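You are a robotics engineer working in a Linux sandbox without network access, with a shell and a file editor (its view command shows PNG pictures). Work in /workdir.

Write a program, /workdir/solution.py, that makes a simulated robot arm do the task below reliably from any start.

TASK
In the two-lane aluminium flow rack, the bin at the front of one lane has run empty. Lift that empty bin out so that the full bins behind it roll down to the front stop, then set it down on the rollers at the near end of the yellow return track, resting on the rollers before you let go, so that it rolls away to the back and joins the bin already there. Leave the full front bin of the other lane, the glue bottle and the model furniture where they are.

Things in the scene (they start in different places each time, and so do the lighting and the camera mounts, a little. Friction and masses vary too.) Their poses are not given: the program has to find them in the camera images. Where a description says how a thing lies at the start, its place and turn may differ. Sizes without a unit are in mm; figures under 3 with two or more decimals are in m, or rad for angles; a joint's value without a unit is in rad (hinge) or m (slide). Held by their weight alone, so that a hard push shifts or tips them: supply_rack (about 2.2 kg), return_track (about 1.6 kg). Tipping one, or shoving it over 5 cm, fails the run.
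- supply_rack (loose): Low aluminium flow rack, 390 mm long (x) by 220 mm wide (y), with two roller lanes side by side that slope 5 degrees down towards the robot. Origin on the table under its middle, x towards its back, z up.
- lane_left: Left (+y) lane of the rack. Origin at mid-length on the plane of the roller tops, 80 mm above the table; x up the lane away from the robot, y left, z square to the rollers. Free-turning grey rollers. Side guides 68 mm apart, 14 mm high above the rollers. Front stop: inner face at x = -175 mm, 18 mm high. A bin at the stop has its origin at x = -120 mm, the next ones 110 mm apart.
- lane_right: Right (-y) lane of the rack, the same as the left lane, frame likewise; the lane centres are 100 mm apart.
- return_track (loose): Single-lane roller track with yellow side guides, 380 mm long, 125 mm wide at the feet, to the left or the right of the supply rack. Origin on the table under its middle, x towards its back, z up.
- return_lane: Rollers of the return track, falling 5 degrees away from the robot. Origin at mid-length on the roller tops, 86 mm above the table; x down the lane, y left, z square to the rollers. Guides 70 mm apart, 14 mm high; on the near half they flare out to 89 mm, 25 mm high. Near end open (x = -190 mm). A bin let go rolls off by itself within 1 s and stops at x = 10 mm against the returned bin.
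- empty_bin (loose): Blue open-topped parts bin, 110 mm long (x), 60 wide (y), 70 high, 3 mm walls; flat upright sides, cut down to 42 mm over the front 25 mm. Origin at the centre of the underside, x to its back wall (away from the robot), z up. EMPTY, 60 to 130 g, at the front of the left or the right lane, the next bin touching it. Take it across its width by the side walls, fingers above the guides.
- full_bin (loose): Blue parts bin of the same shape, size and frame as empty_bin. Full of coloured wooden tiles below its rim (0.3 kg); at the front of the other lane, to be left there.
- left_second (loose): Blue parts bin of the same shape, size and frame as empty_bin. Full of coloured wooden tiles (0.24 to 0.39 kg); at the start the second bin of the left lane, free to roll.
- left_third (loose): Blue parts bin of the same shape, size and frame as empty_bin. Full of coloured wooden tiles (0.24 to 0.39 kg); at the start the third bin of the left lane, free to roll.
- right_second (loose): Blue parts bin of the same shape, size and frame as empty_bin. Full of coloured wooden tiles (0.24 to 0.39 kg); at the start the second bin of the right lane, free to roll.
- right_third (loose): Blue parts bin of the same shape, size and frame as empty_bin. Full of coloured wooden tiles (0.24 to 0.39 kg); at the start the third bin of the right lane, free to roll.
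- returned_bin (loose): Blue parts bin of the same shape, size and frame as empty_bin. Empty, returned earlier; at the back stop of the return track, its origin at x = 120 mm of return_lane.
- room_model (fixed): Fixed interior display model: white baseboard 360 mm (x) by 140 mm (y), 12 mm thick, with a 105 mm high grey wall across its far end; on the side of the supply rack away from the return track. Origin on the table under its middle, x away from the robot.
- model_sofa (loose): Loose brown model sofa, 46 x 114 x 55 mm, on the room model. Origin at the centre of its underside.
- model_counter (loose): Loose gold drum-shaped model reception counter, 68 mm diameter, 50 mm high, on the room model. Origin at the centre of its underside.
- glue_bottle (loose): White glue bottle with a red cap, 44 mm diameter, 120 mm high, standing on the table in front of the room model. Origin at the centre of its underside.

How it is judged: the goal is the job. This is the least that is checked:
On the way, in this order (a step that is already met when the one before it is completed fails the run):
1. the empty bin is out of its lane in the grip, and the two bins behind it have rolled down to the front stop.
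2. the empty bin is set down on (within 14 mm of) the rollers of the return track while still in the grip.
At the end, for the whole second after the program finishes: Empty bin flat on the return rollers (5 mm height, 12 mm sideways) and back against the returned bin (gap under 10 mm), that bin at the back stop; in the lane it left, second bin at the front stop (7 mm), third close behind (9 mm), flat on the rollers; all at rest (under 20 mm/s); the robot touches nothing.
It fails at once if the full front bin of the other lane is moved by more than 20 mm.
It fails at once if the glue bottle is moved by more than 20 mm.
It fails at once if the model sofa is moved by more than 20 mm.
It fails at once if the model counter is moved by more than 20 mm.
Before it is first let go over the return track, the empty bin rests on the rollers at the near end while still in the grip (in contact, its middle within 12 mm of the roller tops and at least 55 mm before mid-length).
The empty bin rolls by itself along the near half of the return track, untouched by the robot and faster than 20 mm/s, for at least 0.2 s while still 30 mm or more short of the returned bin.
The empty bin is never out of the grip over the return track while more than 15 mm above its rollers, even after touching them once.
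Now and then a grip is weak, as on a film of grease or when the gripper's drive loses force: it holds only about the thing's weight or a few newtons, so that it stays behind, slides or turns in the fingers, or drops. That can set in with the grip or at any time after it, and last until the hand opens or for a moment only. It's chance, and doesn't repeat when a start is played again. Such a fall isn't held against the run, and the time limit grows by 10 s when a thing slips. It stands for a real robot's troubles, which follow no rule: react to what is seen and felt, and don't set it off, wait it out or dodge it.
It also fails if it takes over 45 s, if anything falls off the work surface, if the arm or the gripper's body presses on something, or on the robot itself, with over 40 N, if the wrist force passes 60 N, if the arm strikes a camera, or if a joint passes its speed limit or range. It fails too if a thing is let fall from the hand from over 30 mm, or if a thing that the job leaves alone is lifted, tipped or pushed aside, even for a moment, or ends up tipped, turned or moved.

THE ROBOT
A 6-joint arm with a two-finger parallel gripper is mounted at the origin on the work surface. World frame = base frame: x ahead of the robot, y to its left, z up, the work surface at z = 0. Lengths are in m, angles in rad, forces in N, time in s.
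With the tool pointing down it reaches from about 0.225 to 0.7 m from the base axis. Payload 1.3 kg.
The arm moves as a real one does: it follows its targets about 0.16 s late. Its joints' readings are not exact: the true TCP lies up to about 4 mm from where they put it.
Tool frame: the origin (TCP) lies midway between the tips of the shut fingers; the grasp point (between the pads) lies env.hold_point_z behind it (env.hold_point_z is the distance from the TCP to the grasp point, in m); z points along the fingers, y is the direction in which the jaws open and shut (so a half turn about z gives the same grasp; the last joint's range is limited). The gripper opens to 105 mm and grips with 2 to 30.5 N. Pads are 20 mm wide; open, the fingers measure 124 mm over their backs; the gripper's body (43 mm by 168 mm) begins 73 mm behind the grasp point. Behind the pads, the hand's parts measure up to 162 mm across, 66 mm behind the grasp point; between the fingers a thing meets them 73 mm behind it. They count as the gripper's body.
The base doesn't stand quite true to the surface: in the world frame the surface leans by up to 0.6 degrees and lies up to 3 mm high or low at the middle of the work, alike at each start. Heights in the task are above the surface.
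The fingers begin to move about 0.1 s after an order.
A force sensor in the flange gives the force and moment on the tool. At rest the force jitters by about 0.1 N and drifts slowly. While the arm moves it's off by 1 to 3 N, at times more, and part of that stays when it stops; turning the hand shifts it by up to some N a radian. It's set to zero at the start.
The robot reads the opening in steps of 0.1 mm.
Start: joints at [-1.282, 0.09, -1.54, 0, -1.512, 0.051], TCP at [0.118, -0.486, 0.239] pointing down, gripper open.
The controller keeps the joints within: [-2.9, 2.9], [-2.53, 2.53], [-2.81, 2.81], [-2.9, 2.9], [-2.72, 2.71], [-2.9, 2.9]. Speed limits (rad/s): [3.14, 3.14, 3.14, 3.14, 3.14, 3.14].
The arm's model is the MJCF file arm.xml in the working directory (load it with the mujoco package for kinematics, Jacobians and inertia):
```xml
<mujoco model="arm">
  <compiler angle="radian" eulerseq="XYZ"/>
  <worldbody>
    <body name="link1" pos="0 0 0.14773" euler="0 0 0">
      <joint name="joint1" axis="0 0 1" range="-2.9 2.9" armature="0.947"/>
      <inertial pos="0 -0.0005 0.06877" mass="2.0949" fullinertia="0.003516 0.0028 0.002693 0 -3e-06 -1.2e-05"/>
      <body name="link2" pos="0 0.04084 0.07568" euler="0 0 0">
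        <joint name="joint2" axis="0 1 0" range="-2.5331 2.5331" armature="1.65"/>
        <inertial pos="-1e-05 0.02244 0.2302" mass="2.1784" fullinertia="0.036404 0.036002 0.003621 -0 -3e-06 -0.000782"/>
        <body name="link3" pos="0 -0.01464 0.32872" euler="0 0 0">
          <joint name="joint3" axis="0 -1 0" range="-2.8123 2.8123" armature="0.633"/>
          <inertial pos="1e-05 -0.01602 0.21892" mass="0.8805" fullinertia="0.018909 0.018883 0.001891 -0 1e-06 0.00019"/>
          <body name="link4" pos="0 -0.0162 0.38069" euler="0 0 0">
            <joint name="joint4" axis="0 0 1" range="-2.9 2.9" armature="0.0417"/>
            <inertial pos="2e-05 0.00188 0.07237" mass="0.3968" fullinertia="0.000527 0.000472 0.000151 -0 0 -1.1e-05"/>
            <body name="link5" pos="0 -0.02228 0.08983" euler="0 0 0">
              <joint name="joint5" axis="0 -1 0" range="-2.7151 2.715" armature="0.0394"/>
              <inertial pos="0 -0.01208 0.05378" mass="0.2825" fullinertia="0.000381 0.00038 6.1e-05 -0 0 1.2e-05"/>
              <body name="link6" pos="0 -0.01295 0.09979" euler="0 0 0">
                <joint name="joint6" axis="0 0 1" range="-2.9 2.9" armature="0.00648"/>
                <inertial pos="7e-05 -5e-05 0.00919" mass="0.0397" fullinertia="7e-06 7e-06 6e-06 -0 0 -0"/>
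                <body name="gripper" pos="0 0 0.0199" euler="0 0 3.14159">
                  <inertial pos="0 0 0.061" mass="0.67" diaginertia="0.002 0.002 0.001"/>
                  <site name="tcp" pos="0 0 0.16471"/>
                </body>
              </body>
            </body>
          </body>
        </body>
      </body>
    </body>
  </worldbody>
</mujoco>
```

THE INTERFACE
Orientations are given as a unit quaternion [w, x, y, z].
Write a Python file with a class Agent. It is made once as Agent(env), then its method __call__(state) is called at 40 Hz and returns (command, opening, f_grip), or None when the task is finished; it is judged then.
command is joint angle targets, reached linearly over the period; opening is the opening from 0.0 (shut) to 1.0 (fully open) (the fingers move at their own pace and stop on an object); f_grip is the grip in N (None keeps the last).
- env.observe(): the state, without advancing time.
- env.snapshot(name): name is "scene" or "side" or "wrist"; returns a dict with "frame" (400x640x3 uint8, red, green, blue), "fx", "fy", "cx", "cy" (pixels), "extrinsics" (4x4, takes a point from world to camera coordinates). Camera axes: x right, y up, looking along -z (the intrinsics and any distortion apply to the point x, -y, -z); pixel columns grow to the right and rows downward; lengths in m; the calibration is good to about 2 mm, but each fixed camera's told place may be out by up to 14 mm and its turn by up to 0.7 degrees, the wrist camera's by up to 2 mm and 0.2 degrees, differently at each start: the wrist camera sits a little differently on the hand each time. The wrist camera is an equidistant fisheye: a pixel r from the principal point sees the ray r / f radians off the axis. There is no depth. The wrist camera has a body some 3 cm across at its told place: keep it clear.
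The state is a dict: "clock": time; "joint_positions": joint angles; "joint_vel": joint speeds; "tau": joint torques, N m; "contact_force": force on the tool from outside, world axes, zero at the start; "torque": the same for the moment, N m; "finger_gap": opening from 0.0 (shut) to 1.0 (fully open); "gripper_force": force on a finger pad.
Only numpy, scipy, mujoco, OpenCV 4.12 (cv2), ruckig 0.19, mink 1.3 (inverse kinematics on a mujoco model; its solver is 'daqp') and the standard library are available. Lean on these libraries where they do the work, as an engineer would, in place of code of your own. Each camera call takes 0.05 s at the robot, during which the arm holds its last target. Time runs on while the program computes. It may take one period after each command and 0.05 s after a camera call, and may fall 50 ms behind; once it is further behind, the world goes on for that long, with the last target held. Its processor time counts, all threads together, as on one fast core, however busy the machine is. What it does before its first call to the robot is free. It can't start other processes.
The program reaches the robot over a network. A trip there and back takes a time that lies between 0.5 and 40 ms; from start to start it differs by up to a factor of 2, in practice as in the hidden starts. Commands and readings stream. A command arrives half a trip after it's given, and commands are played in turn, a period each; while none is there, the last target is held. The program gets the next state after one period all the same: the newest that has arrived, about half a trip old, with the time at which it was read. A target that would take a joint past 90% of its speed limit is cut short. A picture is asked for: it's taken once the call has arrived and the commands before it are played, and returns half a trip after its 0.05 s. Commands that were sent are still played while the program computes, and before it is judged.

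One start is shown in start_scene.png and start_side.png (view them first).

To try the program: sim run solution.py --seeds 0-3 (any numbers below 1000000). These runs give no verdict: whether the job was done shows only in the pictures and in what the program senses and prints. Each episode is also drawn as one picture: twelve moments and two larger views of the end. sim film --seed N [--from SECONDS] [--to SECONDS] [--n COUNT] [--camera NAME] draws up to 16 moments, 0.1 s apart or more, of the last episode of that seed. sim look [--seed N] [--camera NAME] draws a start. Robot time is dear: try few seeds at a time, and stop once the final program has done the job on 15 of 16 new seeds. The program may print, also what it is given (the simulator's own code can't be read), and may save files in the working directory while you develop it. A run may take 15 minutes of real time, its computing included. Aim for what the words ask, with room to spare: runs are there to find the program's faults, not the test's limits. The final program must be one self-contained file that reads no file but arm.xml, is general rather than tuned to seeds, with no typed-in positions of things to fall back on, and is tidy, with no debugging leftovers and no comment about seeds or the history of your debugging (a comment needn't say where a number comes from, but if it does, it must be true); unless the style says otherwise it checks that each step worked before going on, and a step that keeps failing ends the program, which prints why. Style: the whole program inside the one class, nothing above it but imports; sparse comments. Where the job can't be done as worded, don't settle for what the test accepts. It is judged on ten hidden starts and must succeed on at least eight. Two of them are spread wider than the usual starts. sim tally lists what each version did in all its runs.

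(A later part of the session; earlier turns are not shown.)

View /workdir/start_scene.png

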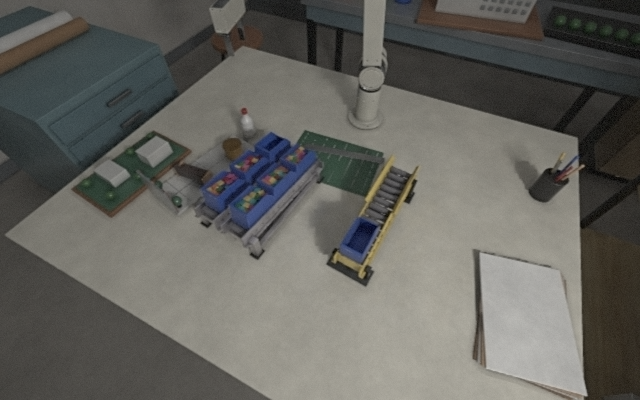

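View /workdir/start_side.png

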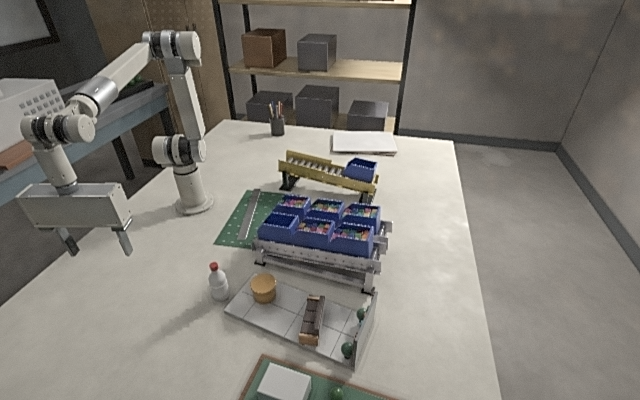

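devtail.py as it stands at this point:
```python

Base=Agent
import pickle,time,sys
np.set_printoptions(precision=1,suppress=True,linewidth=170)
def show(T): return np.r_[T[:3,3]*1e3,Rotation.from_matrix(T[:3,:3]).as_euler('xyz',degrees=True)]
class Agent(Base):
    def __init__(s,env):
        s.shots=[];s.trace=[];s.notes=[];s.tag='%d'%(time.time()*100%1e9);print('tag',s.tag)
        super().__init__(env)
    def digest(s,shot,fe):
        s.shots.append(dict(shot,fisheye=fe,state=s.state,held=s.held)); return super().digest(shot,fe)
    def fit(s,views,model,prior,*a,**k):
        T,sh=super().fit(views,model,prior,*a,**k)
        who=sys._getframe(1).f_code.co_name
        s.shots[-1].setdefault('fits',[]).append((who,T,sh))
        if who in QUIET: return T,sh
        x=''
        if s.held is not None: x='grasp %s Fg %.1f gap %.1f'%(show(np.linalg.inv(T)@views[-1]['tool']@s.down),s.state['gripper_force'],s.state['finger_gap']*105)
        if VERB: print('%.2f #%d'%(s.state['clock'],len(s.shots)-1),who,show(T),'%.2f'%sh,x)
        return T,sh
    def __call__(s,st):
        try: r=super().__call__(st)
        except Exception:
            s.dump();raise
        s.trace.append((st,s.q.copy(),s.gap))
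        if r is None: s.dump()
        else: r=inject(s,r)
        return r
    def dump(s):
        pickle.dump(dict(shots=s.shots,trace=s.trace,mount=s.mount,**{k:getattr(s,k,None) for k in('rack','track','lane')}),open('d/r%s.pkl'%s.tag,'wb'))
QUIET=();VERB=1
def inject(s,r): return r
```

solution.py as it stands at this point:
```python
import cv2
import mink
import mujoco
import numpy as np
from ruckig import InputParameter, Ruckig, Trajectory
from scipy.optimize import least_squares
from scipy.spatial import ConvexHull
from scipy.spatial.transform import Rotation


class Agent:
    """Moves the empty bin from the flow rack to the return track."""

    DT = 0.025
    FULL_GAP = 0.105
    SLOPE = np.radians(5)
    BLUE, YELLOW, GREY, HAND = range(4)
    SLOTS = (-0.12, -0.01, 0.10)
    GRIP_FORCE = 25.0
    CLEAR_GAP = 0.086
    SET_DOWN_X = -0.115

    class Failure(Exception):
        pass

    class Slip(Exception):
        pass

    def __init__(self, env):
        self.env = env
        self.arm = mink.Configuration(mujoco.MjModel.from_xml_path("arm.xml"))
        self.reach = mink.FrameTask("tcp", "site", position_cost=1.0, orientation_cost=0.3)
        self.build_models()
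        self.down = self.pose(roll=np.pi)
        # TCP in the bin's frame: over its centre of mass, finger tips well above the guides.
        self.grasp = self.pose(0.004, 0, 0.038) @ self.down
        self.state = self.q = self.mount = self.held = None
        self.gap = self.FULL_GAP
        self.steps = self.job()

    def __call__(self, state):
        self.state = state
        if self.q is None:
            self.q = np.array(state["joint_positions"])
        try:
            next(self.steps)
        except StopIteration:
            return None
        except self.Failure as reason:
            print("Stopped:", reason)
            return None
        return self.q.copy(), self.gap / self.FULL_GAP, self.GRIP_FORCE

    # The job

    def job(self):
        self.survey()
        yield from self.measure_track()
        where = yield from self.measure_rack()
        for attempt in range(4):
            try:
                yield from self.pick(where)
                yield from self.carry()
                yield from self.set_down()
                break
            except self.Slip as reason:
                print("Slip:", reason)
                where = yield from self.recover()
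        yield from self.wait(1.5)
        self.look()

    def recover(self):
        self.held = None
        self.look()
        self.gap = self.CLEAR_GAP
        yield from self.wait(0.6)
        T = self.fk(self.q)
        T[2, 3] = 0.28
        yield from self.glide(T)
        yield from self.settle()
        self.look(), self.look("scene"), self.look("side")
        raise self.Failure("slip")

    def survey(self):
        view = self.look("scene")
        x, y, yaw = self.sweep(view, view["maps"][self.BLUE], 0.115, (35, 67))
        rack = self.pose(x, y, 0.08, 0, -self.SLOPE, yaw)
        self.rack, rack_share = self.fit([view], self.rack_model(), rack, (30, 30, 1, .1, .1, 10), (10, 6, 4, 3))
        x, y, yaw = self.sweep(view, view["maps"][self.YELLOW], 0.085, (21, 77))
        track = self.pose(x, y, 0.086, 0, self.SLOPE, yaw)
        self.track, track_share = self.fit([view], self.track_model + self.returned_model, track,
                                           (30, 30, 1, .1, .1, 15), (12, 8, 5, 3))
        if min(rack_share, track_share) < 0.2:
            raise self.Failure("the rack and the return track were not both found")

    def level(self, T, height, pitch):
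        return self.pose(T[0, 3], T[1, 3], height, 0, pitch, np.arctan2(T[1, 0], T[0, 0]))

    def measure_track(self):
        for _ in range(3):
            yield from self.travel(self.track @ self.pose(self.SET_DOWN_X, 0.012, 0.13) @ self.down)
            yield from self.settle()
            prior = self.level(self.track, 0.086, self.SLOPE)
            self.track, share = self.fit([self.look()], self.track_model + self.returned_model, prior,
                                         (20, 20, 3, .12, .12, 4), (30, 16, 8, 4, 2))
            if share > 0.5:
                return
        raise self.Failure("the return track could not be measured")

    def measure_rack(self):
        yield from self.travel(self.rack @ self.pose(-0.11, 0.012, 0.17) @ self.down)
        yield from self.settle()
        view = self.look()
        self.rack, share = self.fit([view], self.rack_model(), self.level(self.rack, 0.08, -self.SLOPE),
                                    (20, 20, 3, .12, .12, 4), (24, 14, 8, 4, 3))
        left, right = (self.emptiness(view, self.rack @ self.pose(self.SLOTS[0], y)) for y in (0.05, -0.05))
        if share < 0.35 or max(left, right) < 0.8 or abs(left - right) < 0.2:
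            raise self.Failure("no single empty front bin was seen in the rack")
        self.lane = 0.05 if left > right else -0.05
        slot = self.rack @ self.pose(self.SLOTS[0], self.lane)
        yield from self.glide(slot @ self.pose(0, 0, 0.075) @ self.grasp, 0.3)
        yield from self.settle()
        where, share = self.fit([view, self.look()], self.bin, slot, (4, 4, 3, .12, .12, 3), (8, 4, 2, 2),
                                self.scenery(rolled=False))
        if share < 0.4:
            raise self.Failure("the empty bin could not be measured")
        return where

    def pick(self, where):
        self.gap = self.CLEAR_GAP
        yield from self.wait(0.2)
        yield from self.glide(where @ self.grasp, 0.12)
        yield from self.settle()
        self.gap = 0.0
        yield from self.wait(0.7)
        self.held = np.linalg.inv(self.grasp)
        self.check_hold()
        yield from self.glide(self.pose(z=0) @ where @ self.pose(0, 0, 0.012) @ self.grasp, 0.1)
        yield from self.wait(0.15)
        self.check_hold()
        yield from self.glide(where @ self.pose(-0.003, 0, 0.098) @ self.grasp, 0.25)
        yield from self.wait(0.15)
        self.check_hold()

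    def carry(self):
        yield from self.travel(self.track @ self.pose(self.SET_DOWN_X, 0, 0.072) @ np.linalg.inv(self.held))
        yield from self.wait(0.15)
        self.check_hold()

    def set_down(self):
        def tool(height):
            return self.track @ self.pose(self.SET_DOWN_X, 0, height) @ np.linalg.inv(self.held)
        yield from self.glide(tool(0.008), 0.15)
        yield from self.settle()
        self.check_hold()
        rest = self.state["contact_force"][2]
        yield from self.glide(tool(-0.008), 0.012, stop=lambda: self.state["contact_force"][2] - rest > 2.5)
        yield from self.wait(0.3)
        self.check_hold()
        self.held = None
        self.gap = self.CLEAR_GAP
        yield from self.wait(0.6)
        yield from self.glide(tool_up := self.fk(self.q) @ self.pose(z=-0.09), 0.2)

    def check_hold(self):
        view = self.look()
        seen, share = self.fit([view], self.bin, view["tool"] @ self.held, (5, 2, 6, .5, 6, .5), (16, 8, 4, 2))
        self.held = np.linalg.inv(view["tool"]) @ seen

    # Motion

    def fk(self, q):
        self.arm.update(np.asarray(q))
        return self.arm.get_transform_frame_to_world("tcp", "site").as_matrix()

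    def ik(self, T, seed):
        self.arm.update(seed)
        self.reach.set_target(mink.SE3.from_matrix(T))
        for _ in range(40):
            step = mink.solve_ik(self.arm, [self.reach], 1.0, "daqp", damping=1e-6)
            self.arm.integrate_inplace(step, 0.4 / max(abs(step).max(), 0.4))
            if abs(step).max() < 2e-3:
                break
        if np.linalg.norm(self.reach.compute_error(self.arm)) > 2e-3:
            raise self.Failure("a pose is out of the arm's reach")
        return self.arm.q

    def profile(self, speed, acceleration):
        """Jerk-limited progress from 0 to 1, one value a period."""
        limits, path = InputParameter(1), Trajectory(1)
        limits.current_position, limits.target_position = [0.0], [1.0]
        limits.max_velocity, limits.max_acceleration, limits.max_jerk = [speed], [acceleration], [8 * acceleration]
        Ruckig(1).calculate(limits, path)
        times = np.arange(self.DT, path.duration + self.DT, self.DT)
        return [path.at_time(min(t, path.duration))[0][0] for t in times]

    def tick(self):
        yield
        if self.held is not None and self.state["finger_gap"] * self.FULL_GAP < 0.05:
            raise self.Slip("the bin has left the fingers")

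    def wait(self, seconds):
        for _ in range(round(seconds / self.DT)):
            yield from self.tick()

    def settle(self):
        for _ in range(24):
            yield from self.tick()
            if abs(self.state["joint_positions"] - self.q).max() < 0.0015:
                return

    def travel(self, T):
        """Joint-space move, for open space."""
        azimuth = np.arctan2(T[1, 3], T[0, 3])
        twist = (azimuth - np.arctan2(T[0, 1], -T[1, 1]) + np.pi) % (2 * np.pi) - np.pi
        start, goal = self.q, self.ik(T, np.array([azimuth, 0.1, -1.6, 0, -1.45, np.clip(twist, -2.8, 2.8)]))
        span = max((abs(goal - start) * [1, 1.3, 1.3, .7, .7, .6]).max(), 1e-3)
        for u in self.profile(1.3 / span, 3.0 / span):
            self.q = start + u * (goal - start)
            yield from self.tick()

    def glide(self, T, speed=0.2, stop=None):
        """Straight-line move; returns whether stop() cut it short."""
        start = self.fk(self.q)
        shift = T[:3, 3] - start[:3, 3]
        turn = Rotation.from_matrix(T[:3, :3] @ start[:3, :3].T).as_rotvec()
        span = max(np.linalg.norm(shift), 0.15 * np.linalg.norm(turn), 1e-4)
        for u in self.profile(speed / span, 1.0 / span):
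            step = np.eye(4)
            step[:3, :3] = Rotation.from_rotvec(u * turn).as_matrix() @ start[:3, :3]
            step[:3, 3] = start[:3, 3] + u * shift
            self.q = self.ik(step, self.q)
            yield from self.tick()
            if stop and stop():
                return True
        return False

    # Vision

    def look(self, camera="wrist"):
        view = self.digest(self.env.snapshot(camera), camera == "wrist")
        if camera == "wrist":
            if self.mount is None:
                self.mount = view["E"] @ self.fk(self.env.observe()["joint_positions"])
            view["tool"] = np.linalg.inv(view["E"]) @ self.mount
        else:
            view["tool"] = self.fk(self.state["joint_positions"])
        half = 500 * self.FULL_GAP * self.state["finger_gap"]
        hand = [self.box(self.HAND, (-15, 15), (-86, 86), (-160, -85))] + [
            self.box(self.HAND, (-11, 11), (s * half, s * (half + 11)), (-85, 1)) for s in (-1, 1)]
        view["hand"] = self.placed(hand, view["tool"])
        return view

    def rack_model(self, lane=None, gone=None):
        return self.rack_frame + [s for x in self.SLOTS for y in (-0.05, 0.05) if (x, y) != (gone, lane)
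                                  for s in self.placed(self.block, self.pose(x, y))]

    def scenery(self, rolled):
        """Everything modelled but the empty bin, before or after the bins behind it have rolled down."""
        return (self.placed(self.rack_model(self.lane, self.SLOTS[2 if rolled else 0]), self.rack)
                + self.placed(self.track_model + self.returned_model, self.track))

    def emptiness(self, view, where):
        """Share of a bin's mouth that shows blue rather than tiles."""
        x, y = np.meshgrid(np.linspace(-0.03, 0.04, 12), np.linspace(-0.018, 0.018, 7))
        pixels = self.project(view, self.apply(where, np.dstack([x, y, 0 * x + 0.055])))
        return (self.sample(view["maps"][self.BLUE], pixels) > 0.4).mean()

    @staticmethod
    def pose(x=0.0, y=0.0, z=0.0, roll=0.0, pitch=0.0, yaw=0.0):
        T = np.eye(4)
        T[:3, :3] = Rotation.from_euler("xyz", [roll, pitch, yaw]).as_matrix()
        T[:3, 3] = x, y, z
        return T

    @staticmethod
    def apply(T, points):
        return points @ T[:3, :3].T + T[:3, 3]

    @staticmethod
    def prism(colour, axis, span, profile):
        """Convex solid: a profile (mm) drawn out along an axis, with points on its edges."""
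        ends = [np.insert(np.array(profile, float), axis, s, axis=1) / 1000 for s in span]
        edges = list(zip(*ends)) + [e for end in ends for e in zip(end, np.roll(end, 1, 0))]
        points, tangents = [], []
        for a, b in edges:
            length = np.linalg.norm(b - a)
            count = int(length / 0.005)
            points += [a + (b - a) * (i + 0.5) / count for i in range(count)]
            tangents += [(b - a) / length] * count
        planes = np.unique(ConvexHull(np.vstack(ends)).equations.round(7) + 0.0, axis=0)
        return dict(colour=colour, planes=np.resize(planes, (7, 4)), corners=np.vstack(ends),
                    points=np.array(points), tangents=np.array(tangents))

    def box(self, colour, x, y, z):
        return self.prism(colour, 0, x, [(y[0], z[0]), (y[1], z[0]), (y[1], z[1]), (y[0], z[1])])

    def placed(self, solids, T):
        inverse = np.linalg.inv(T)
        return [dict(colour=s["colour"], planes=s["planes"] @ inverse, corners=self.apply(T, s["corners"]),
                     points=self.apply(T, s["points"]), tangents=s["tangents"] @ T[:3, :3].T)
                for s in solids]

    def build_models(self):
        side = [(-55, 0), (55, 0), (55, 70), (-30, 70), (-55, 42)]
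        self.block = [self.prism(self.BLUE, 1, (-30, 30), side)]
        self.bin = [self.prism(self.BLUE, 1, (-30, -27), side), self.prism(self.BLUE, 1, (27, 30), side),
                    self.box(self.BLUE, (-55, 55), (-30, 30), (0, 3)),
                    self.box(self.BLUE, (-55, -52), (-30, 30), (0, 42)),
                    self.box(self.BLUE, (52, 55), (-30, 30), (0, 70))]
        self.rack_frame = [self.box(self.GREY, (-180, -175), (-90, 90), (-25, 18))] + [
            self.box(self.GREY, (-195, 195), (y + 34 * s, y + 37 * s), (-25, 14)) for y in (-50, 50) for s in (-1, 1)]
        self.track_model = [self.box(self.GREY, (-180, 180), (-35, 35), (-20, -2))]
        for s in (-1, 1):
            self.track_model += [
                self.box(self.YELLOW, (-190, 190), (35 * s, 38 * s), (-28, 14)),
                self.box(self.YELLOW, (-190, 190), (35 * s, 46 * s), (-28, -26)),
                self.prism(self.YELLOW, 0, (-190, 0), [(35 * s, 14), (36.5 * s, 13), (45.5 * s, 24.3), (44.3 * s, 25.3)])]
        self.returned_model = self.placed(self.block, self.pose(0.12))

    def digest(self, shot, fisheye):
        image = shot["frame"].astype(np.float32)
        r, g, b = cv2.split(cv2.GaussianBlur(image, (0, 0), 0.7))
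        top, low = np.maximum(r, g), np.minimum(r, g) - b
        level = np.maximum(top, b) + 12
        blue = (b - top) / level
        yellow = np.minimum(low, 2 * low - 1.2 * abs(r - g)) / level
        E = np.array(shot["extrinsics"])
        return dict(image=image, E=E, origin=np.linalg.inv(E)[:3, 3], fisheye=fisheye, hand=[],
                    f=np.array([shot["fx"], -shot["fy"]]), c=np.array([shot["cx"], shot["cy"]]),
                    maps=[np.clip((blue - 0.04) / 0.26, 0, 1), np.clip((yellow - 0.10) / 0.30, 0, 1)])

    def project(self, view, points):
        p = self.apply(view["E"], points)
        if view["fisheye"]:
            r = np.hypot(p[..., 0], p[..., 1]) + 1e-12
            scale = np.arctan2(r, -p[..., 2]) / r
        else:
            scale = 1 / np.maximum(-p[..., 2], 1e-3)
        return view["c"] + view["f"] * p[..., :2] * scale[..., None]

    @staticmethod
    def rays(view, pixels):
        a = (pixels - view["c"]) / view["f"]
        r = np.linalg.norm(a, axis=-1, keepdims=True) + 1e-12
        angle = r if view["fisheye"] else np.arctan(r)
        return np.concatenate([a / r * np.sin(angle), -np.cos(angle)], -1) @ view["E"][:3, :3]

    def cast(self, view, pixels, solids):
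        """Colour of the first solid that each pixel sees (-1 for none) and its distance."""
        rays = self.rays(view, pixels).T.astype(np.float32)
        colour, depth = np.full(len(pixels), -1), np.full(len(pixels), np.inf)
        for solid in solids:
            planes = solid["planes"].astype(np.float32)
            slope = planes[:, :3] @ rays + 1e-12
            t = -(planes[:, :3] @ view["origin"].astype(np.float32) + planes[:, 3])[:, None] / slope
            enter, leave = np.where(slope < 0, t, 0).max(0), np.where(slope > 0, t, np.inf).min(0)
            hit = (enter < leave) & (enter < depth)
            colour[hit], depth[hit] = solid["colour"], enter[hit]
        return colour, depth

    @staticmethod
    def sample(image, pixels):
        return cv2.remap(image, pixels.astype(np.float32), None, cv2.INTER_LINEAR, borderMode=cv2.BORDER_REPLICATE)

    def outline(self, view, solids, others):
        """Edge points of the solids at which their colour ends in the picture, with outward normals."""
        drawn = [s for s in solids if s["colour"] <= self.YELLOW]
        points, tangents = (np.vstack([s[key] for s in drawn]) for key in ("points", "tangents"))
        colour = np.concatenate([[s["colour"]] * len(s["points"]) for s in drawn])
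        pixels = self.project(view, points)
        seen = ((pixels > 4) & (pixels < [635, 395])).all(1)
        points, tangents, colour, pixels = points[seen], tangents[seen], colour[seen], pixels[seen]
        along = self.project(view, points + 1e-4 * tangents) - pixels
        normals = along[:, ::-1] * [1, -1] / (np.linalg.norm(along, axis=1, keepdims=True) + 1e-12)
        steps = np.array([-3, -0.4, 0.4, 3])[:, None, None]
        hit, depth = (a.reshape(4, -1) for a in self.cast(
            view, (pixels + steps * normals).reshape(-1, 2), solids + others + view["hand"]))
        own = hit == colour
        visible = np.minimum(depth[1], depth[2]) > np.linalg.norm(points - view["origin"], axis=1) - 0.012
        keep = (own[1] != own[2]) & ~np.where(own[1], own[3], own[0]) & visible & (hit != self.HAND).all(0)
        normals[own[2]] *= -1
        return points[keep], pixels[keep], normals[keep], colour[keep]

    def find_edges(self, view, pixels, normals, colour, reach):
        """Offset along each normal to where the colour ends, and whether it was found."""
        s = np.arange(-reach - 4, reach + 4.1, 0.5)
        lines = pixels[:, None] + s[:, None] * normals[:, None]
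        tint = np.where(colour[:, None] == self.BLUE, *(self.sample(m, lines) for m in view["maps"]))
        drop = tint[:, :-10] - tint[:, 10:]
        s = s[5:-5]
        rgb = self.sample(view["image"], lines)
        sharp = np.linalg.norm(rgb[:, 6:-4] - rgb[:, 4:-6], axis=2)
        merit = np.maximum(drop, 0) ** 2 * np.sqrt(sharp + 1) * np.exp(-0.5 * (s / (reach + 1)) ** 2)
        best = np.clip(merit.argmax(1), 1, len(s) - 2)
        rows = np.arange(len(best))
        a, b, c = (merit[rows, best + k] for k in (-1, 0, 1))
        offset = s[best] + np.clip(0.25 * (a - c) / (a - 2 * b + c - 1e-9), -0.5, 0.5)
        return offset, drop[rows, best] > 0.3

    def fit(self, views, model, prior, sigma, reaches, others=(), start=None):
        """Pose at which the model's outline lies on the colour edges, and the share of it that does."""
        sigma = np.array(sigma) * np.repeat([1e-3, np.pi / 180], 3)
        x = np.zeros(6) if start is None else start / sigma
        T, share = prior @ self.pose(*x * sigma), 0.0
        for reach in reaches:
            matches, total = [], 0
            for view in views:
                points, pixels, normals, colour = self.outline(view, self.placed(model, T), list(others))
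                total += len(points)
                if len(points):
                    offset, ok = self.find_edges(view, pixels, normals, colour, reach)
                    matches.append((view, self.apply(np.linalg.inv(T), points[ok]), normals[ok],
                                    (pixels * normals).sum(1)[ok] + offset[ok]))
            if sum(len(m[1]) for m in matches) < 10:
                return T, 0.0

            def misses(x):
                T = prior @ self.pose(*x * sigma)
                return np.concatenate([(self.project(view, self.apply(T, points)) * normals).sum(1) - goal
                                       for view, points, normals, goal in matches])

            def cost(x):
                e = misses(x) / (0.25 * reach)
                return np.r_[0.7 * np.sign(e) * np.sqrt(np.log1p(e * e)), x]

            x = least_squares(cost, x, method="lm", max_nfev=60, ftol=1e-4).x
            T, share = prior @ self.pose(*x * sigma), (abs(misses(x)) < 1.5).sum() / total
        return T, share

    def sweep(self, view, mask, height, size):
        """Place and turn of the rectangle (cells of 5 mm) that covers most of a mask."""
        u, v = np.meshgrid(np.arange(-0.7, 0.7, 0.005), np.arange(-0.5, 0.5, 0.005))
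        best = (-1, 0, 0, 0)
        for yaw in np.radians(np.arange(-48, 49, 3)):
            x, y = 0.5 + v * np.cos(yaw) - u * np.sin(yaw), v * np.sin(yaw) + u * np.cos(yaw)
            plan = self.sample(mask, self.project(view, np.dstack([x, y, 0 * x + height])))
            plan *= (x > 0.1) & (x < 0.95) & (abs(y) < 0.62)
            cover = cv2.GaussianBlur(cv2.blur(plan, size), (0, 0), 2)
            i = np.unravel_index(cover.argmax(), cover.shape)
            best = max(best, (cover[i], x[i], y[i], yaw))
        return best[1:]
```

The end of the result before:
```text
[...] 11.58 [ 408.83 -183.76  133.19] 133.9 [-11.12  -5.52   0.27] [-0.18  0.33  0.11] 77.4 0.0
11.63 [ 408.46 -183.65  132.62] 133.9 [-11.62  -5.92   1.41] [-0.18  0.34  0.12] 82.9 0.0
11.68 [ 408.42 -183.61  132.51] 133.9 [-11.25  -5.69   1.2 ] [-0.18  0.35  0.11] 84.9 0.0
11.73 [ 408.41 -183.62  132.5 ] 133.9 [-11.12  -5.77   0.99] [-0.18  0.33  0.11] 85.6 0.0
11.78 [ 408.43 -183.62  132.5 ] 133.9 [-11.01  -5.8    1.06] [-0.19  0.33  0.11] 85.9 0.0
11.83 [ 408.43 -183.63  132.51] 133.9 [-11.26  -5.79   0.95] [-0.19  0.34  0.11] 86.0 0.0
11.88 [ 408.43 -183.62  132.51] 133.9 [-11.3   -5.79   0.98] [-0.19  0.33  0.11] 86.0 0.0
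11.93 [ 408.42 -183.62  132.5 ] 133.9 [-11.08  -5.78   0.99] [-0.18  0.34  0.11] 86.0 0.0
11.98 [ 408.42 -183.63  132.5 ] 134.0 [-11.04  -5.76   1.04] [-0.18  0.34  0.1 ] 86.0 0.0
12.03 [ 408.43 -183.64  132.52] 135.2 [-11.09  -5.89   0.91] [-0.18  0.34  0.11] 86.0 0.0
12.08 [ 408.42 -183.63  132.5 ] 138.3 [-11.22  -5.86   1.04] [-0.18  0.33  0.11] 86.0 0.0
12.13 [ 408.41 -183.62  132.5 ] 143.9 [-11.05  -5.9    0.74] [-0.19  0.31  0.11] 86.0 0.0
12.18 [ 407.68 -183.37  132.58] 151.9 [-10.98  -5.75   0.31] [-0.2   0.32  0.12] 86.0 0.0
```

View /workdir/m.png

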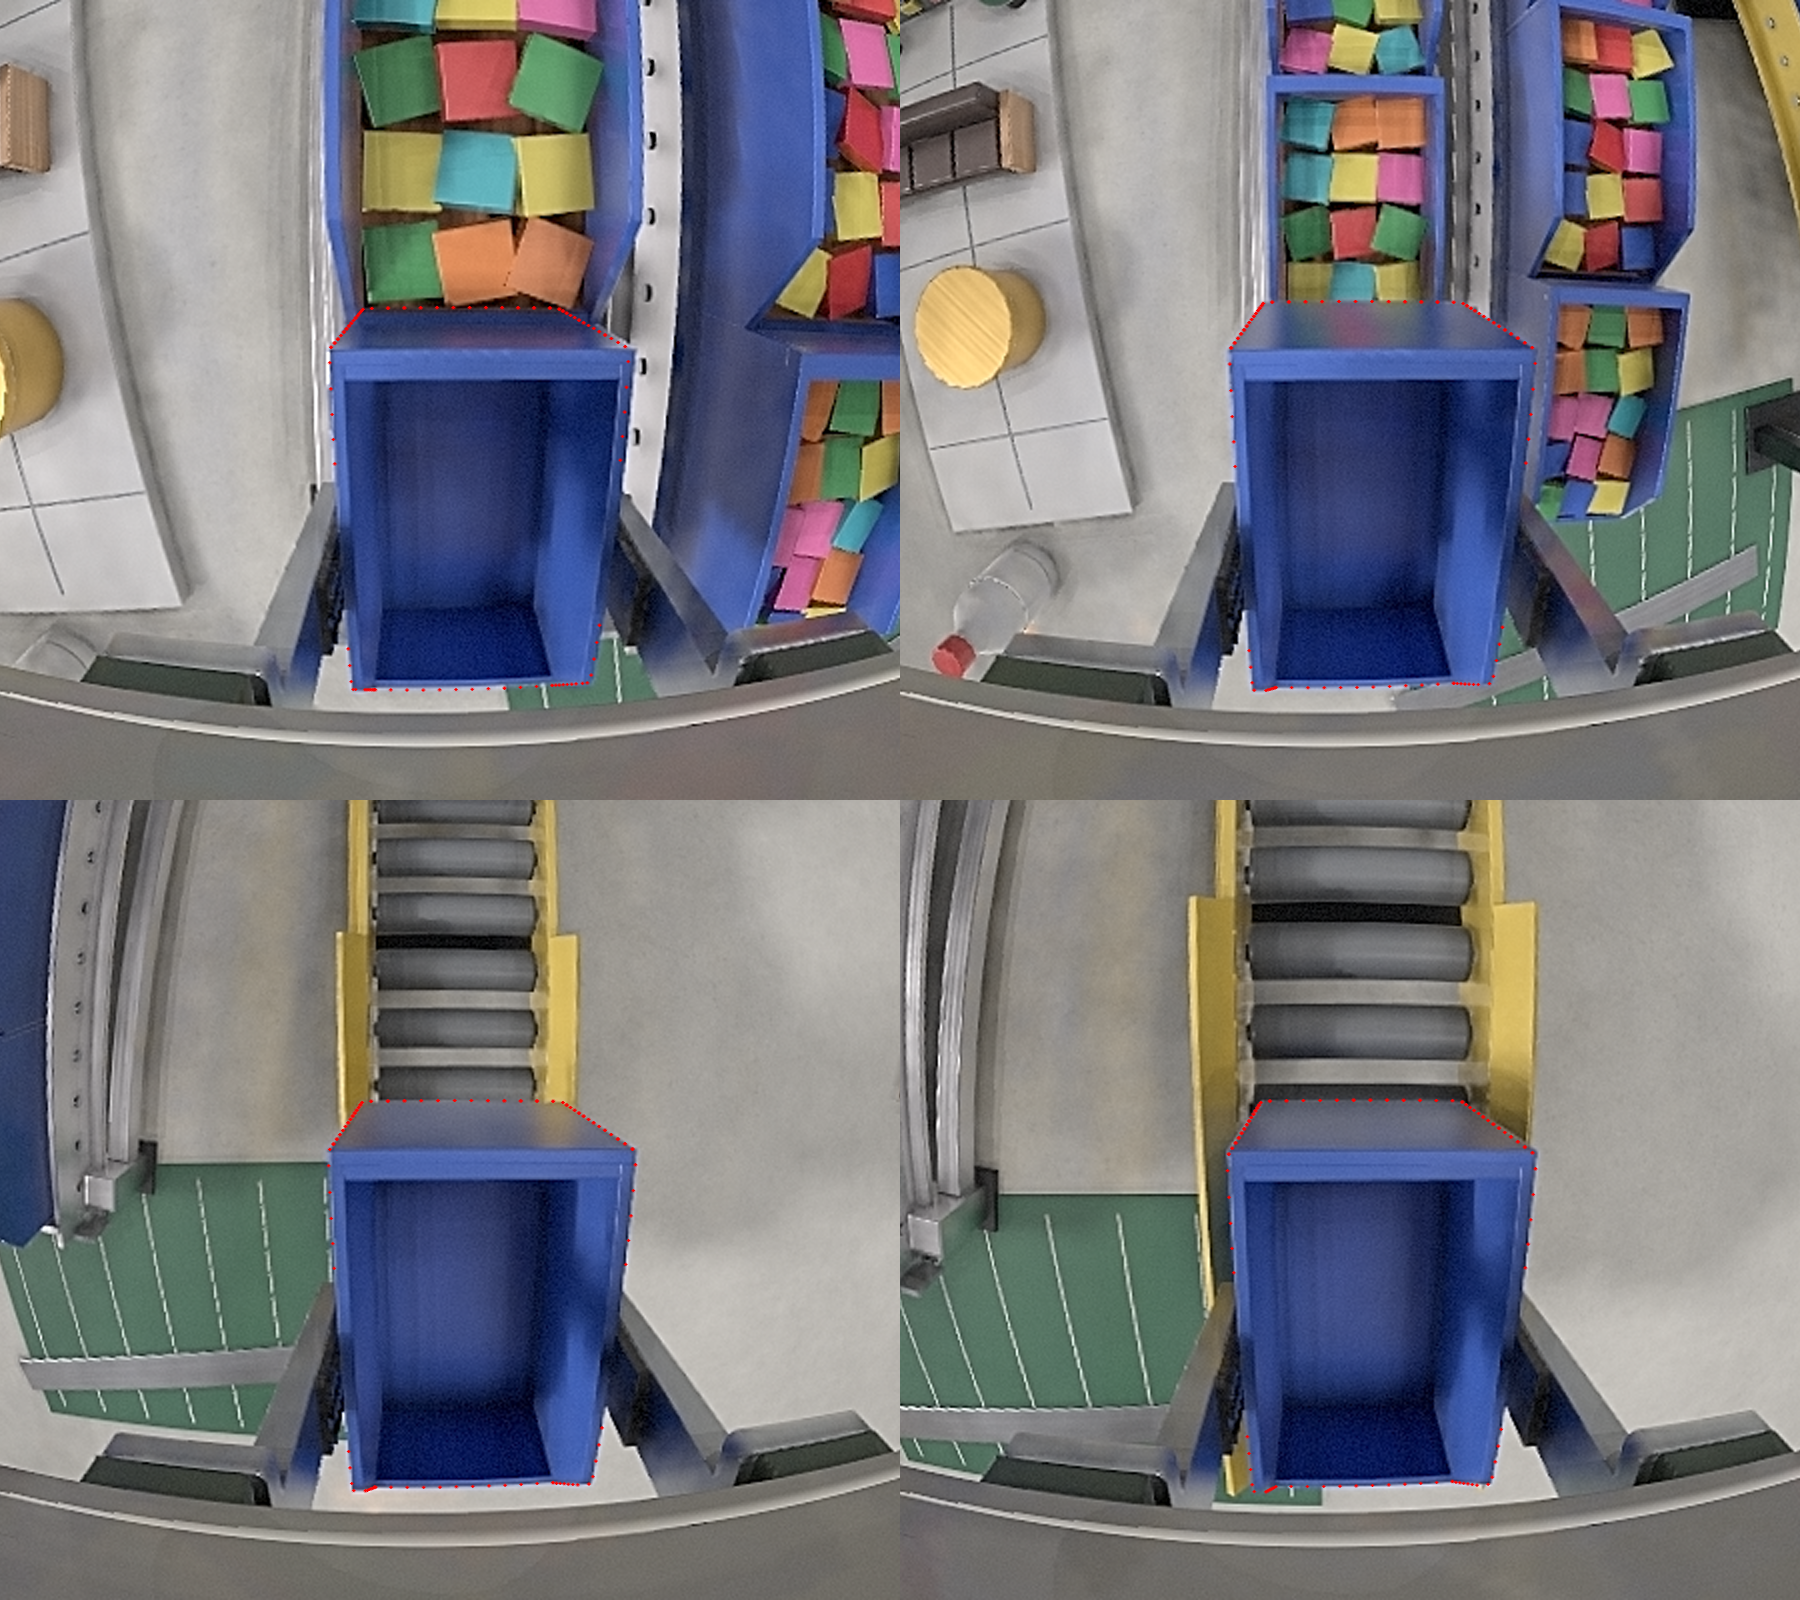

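```bash
cd /workdir; python - <<'E'
s=open('solution.py').read()
s=s.replace("self.pose(z=0) @ where @ self.pose(0, 0, 0.012)","where @ self.pose(0.003, 0, 0.014)").replace("self.pose(-0.003, 0, 0.098)","self.pose(0.002, 0, 0.098)")
open('solution.py','w').write(s)
s=open('devtail.py').read()
s=s.replace("s.tag='%d'%(time.time()*100%1e9);print('tag',s.tag)","s.tag=None")
s=s.replace("        s.shots.append(","        if s.tag is None: s.tag='%05d'%(shot['fx']*1e6%1e5);print('tag',s.tag)\n        s.shots.append(")
s=s.replace("QUIET=()","QUIET=('survey',)")
open('devtail.py','w').write(s)
E
cat solution.py devtail.py > dev.py; time sim run dev.py --seeds 2-9
```

```text
seed 2: ran (15.62 s, 0.17 s of it while the program computed)
  peaks (forces smoothed over 0.04 s; joint_speed as a share of its limit): {'wrist_N': 5.92, 'joint_speed': 0.41}
  printed:
    tag 32146
    2.01 #1 measure_track [ 568.1 -191.    85.1    0.     5.    -7.8] 0.93 
    3.47 #2 measure_rack [599.   92.4  80.6   0.2  -5.1  -7.8] 0.76 
    4.35 #3 measure_rack [487.3 158.   69.5   0.2  -5.1  -7.8] 0.81 
    6.39 #4 check_hold [484.9 159.1  66.5  -0.   -4.   -7.5] 0.64 grasp [ 6.2 -0.8 41.1  0.2 -1.2 -0.2] Fg 25.0 gap 59.8
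    7.00 #5 check_hold [485.6 157.2  78.3   0.   -4.4  -7.8] 0.86 grasp [ 4.9 -0.4 38.9 -0.1 -0.2  0. ] Fg 25.0 gap 59.8
    7.93 #6 check_hold [480.9 158.  166.3  -0.1  -5.4  -7.8] 0.82 grasp [ 4.6 -0.1 38.5  0.3  0.2 -0.1] Fg 25.0 gap 59.8
    9.25 #7 check_hold [ 462.  -174.3  169.2   -0.     4.5   -7.9] 0.58 grasp [ 4.6 -0.3 38.3  0.2  0.4 -0. ] Fg 25.0 gap 59.8
    10.21 #8 check_hold [ 455.5 -175.3  103.3   -0.1    4.5   -7.8] 0.81 grasp [ 4.9 -0.3 38.5  0.3  0.8 -0. ] Fg 25.0 gap 59.8
    11.29 #9 check_hold [ 456.7 -175.8   97.1    0.2    4.2   -7.8] 0.77 grasp [ 4.8 -0.4 38.3  0.   1.1 -0. ] Fg 25.0 gap 59.8
seed 3: ran (15.81 s, 0.17 s of it while the program computed)
  peaks (forces smoothed over 0.04 s; joint_speed as a share of its limit): {'wrist_N': 5.39, 'joint_speed': 0.41}
  printed:
    tag 32146
    1.98 #1 measure_track [ 618.5 -236.3   85.4    0.     5.    -6.1] 0.86 
    3.48 #2 measure_rack [600.7  76.4  81.5   0.3  -5.1   0.8] 0.63 
    4.44 #3 measure_rack [482.   24.6  69.8   0.4  -5.1   0.7] 0.68 
    6.48 #4 check_hold [480.3  24.   67.8   0.1  -4.6   0.3] 0.53 grasp [ 5.8  0.6 40.1  0.3 -0.5  0.4] Fg 25.0 gap 59.8
    7.09 #5 check_hold [481.6  24.2  80.4  -0.4  -5.4   0.8] 0.63 grasp [ 4.1 -0.2 37.4  0.7  0.8 -0.1] Fg 25.0 gap 59.8
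    8.03 #6 check_hold [476.5  24.2 168.2   0.1  -5.7   0.7] 0.52 grasp [ 3.4 -0.5 36.9  0.3  0.5 -0. ] Fg 25.0 gap 59.8
    9.30 #7 check_hold [ 508.7 -223.4  166.1   -0.1    5.2   -6. ] 0.39 grasp [ 5.6 -0.6 39.2  0.4  0.1 -0.1] Fg 25.0 gap 59.8
    10.26 #8 check_hold [ 495.  -221.7  109.8    0.1   15.2   -6.6] 0.83 grasp [ 10.5  -1.9  36.7   0.1 -10.    0.5] Fg 25.0 gap 59.8
    11.50 #9 check_hold [ 501.7 -224.2  106.2   -0.1    9.8   -6.5] 0.76 grasp [ 9.5 -0.9 32.7  0.2 -8.7  0.6] Fg 25.0 gap 59.8
seed 4: ran (15.88 s, 0.17 s of it while the program computed)
  peaks (forces smoothed over 0.04 s; joint_speed as a share of its limit): {'wrist_N': 5.73, 'joint_speed': 0.4}
  printed:
    tag 32146
    1.83 #1 measure_track [ 587.8 -356.4   83.8   -0.     5.    -5.8] 0.85 
    3.34 #2 measure_rack [632.7 -44.1  79.6   0.2  -5.1  -7.8] 0.68 
    4.28 #3 measure_rack [520.9  21.4  68.7   0.2  -5.2  -7.9] 0.84 
    6.31 #4 check_hold [517.8  22.   65.1   0.2  -4.   -8. ] 0.63 grasp [ 6.9 -0.1 41.8  0.  -1.2  0.1] Fg 25.0 gap 59.8
    6.92 #5 check_hold [518.5  21.6  77.1   0.1  -3.7  -7.5] 0.55 grasp [ 5.2 -0.5 39.5 -0.1 -1.  -0.4] Fg 25.0 gap 59.8
    7.87 #6 check_hold [514.1  21.7 166.    0.3  -5.2  -7.8] 0.77 grasp [ 4.6 -0.5 38.  -0.1 -0.  -0.2] Fg 25.0 gap 59.8
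    9.16 #7 check_hold [ 479.1 -342.7  164.6   -0.3    5.7   -5.7] 0.49 grasp [ 6.1 -1.  41.2  0.2 -1.1 -0.3] Fg 25.0 gap 59.8
    10.18 #8 check_hold [ 466.2 -341.7   93.6   -0.3    9.4   -6. ] 0.63 grasp [10.4 -3.5 51.7  0.4 -5.5 -0.1] Fg 25.0 gap 59.8
    11.57 #9 check_hold [ 484.1 -349.4  100.1    0.    -0.6   -5.7] 0.74 grasp [ 4.8 -0.4 38.5  0.2 -0.1 -0.2] Fg 25.0 gap 59.8
seed 5: ran (16.6 s, 0.17 s of it while the program computed)
  peaks (forces smoothed over 0.04 s; joint_speed as a share of its limit): {'wrist_N': 5.72, 'joint_speed': 0.41}
  printed:
    tag 32146
    2.70 #1 measure_track [478.8 280.1  82.2  -0.1   5.   -7.9] 0.76 
    4.21 #2 measure_rack [573.9   4.9  80.4   0.2  -5.1  -4.4] 0.72 
    5.34 #3 measure_rack [451.7 -35.6  70.2   0.3  -5.1  -4.4] 0.69 
    7.36 #4 check_hold [450.  -35.3  67.9  -0.1  -3.6  -3.9] 0.65 grasp [ 5.1 -0.4 40.6  0.4 -1.5 -0.5] Fg 25.0 gap 59.8
    7.97 #5 check_hold [450.8 -35.   79.6   0.2  -4.8  -4.3] 0.72 grasp [ 4.3 -0.6 38.5  0.1  0.2 -0. ] Fg 25.0 gap 59.8
    8.92 #6 check_hold [445.3 -35.  166.7   0.4  -5.3  -4.5] 0.90 grasp [ 4.2 -0.5 38.7 -0.1  0.2  0. ] Fg 25.0 gap 59.8
    10.22 #7 check_hold [372.8 293.4 165.8   0.1   4.5  -7.9] 0.87 grasp [ 4.4 -0.2 38.9 -0.1  0.4  0.1] Fg 25.0 gap 59.8
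    11.18 #8 check_hold [366.1 296.1 100.8  -0.2   5.   -7.8] 0.82 grasp [ 4.3 -0.4 38.8  0.1  0.3 -0. ] Fg 25.0 gap 59.8
    12.27 #9 check_hold [366.7 296.9  94.2  -0.    4.6  -7.8] 0.85 grasp [ 4.3 -0.4 38.7  0.1  0.5 -0. ] Fg 25.0 gap 59.8
seed 6: ran (1.52 s, 0.17 s of it while the program computed)
  peaks (forces smoothed over 0.04 s; joint_speed as a share of its limit): {'wrist_N': 0.03, 'joint_speed': 0.0}
  printed:
    tag 32146
    Stopped: the rack and the return track were not both found
seed 7: ran (15.65 s, 0.16 s of it while the program computed)
  peaks (forces smoothed over 0.04 s; joint_speed as a share of its limit): {'wrist_N': 5.76, 'joint_speed': 0.49}
  printed:
    tag 32146
    1.74 #1 measure_track [ 523.9 -328.8   84.1    0.1    4.9    4.7] 0.88 
    3.40 #2 measure_rack [546.2  27.2  81.1   0.2  -5.   -5.3] 0.71 
    4.38 #3 measure_rack [431.6  87.8  71.2   0.2  -5.1  -5.7] 0.87 
    6.42 #4 check_hold [429.9  89.4  68.6  -0.1  -3.9  -5.2] 0.67 grasp [ 5.7 -1.5 40.8  0.2 -1.3 -0.5] Fg 25.0 gap 59.8
    7.03 #5 check_hold [430.2  87.7  80.1  -0.3  -4.3  -5.4] 0.68 grasp [ 4.7 -1.1 39.3  0.3 -0.4 -0.4] Fg 25.0 gap 59.8
    7.96 #6 check_hold [425.2  88.2 167.4  -0.1  -5.1  -5.4] 0.83 grasp [ 4.5 -1.  39.   0.3 -0.  -0.4] Fg 25.0 gap 59.8
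    9.42 #7 check_hold [ 416.9 -336.1  166.9   -0.3    4.9    4.9] 0.71 grasp [ 4.9 -0.8 39.9  0.6 -0.2 -0.6] Fg 25.0 gap 59.8
    10.38 #8 check_hold [ 411.5 -337.6  103.     0.4    4.     4.7] 0.79 grasp [ 4.6 -1.1 39.2  0.3  0.7 -0.6] Fg 25.0 gap 59.8
    11.36 #9 check_hold [ 411.5 -339.    98.6    0.4    4.5    4.6] 0.81 grasp [ 4.4 -1.4 39.  -0.1  0.4 -0.5] Fg 25.0 gap 59.8
seed 8: ran (16.52 s, 0.16 s of it while the program computed)
  peaks (forces smoothed over 0.04 s; joint_speed as a share of its limit): {'wrist_N': 5.82, 'joint_speed': 0.41}
  printed:
    tag 32146
    2.69 #1 measure_track [587.7 305.5  83.9   0.1   5.   -2.7] 0.87 
    4.28 #2 measure_rack [581.3  47.6  81.1   0.2  -5.1   4.2] 0.63 
    5.22 #3 measure_rack [458.1  88.6  70.4   0.2  -5.1   3.9] 0.80 
    7.26 #4 check_hold [455.5  88.7  67.5  -0.1  -4.4   3.9] 0.57 grasp [ 6.5 -0.2 41.   0.3 -0.7  0.1] Fg 25.0 gap 59.8
    7.87 #5 check_hold [456.4  89.3  79.8  -0.   -4.6   3.8] 0.68 grasp [ 4.9 -1.4 38.7  0.2 -0.1  0.1] Fg 25.0 gap 59.8
    8.80 #6 check_hold [451.3  87.8 167.3  -0.1  -5.    3.6] 0.62 grasp [ 4.4 -1.1 38.3  0.3 -0.1  0.2] Fg 25.0 gap 59.8
    10.14 #7 check_hold [479.6 309.8 166.3   0.2   4.4  -2.2] 0.40 grasp [ 4.6 -1.  38.7  0.4  0.3 -0.2] Fg 25.0 gap 59.8
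    11.11 #8 check_hold [474.2 311.  102.4   0.    4.5  -2.5] 0.42 grasp [ 4.7 -1.1 38.4  0.5  0.8 -0.3] Fg 25.0 gap 59.8
    12.22 #9 check_hold [474.5 312.   95.9   0.1   4.2  -2.4] 0.41 grasp [ 4.9 -1.1 38.6  0.6  1.1 -0.4] Fg 25.0 gap 59.8
seed 9: ran (11.73 s, 0.16 s of it while the program computed)
  peaks (forces smoothed over 0.04 s; joint_speed as a share of its limit): {'wrist_N': 1.07, 'joint_speed': 0.41}
  printed:
    tag 32146
    2.64 #1 measure_track [492.9 250.5  81.9   0.1   5.    6.3] 0.92 
    4.31 #2 measure_rack [ 545.2 -111.5   82.4    0.2   -5.1    4.1] 0.74 
    5.42 #3 measure_rack [421.8 -70.3  70.9   0.2  -5.2   4. ] 0.82 
    7.47 #4 check_hold [419.5 -71.6  69.2  -0.5  -3.2   4.1] 0.55 grasp [ 5.1  0.7 39.7  0.7 -2.  -0.1] Fg 3.2 gap 59.9
    8.08 #5 check_hold [417.8 -71.4  68.3  -0.8  -1.4   4.5] 0.61 grasp [ 6.6  0.3 52.   1.  -3.5 -0.5] Fg 3.2 gap 59.9
    Slip: the bin has left the fingers
    Stopped: slip
seed 2 drawn, picture: /workdir/pics/film_12_2.png
seed 3 drawn, picture: /workdir/pics/film_12_3.png
seed 4 drawn, picture: /workdir/pics/film_12_4.png
seed 5 drawn, picture: /workdir/pics/film_12_5.png
seed 7 drawn, picture: /workdir/pics/film_12_7.png
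seed 8 drawn, picture: /workdir/pics/film_12_8.png
seed 9 drawn, picture: /workdir/pics/film_12_9.png
8 run

real	0m36.863s
user	0m0.019s
sys	0m0.008s
```

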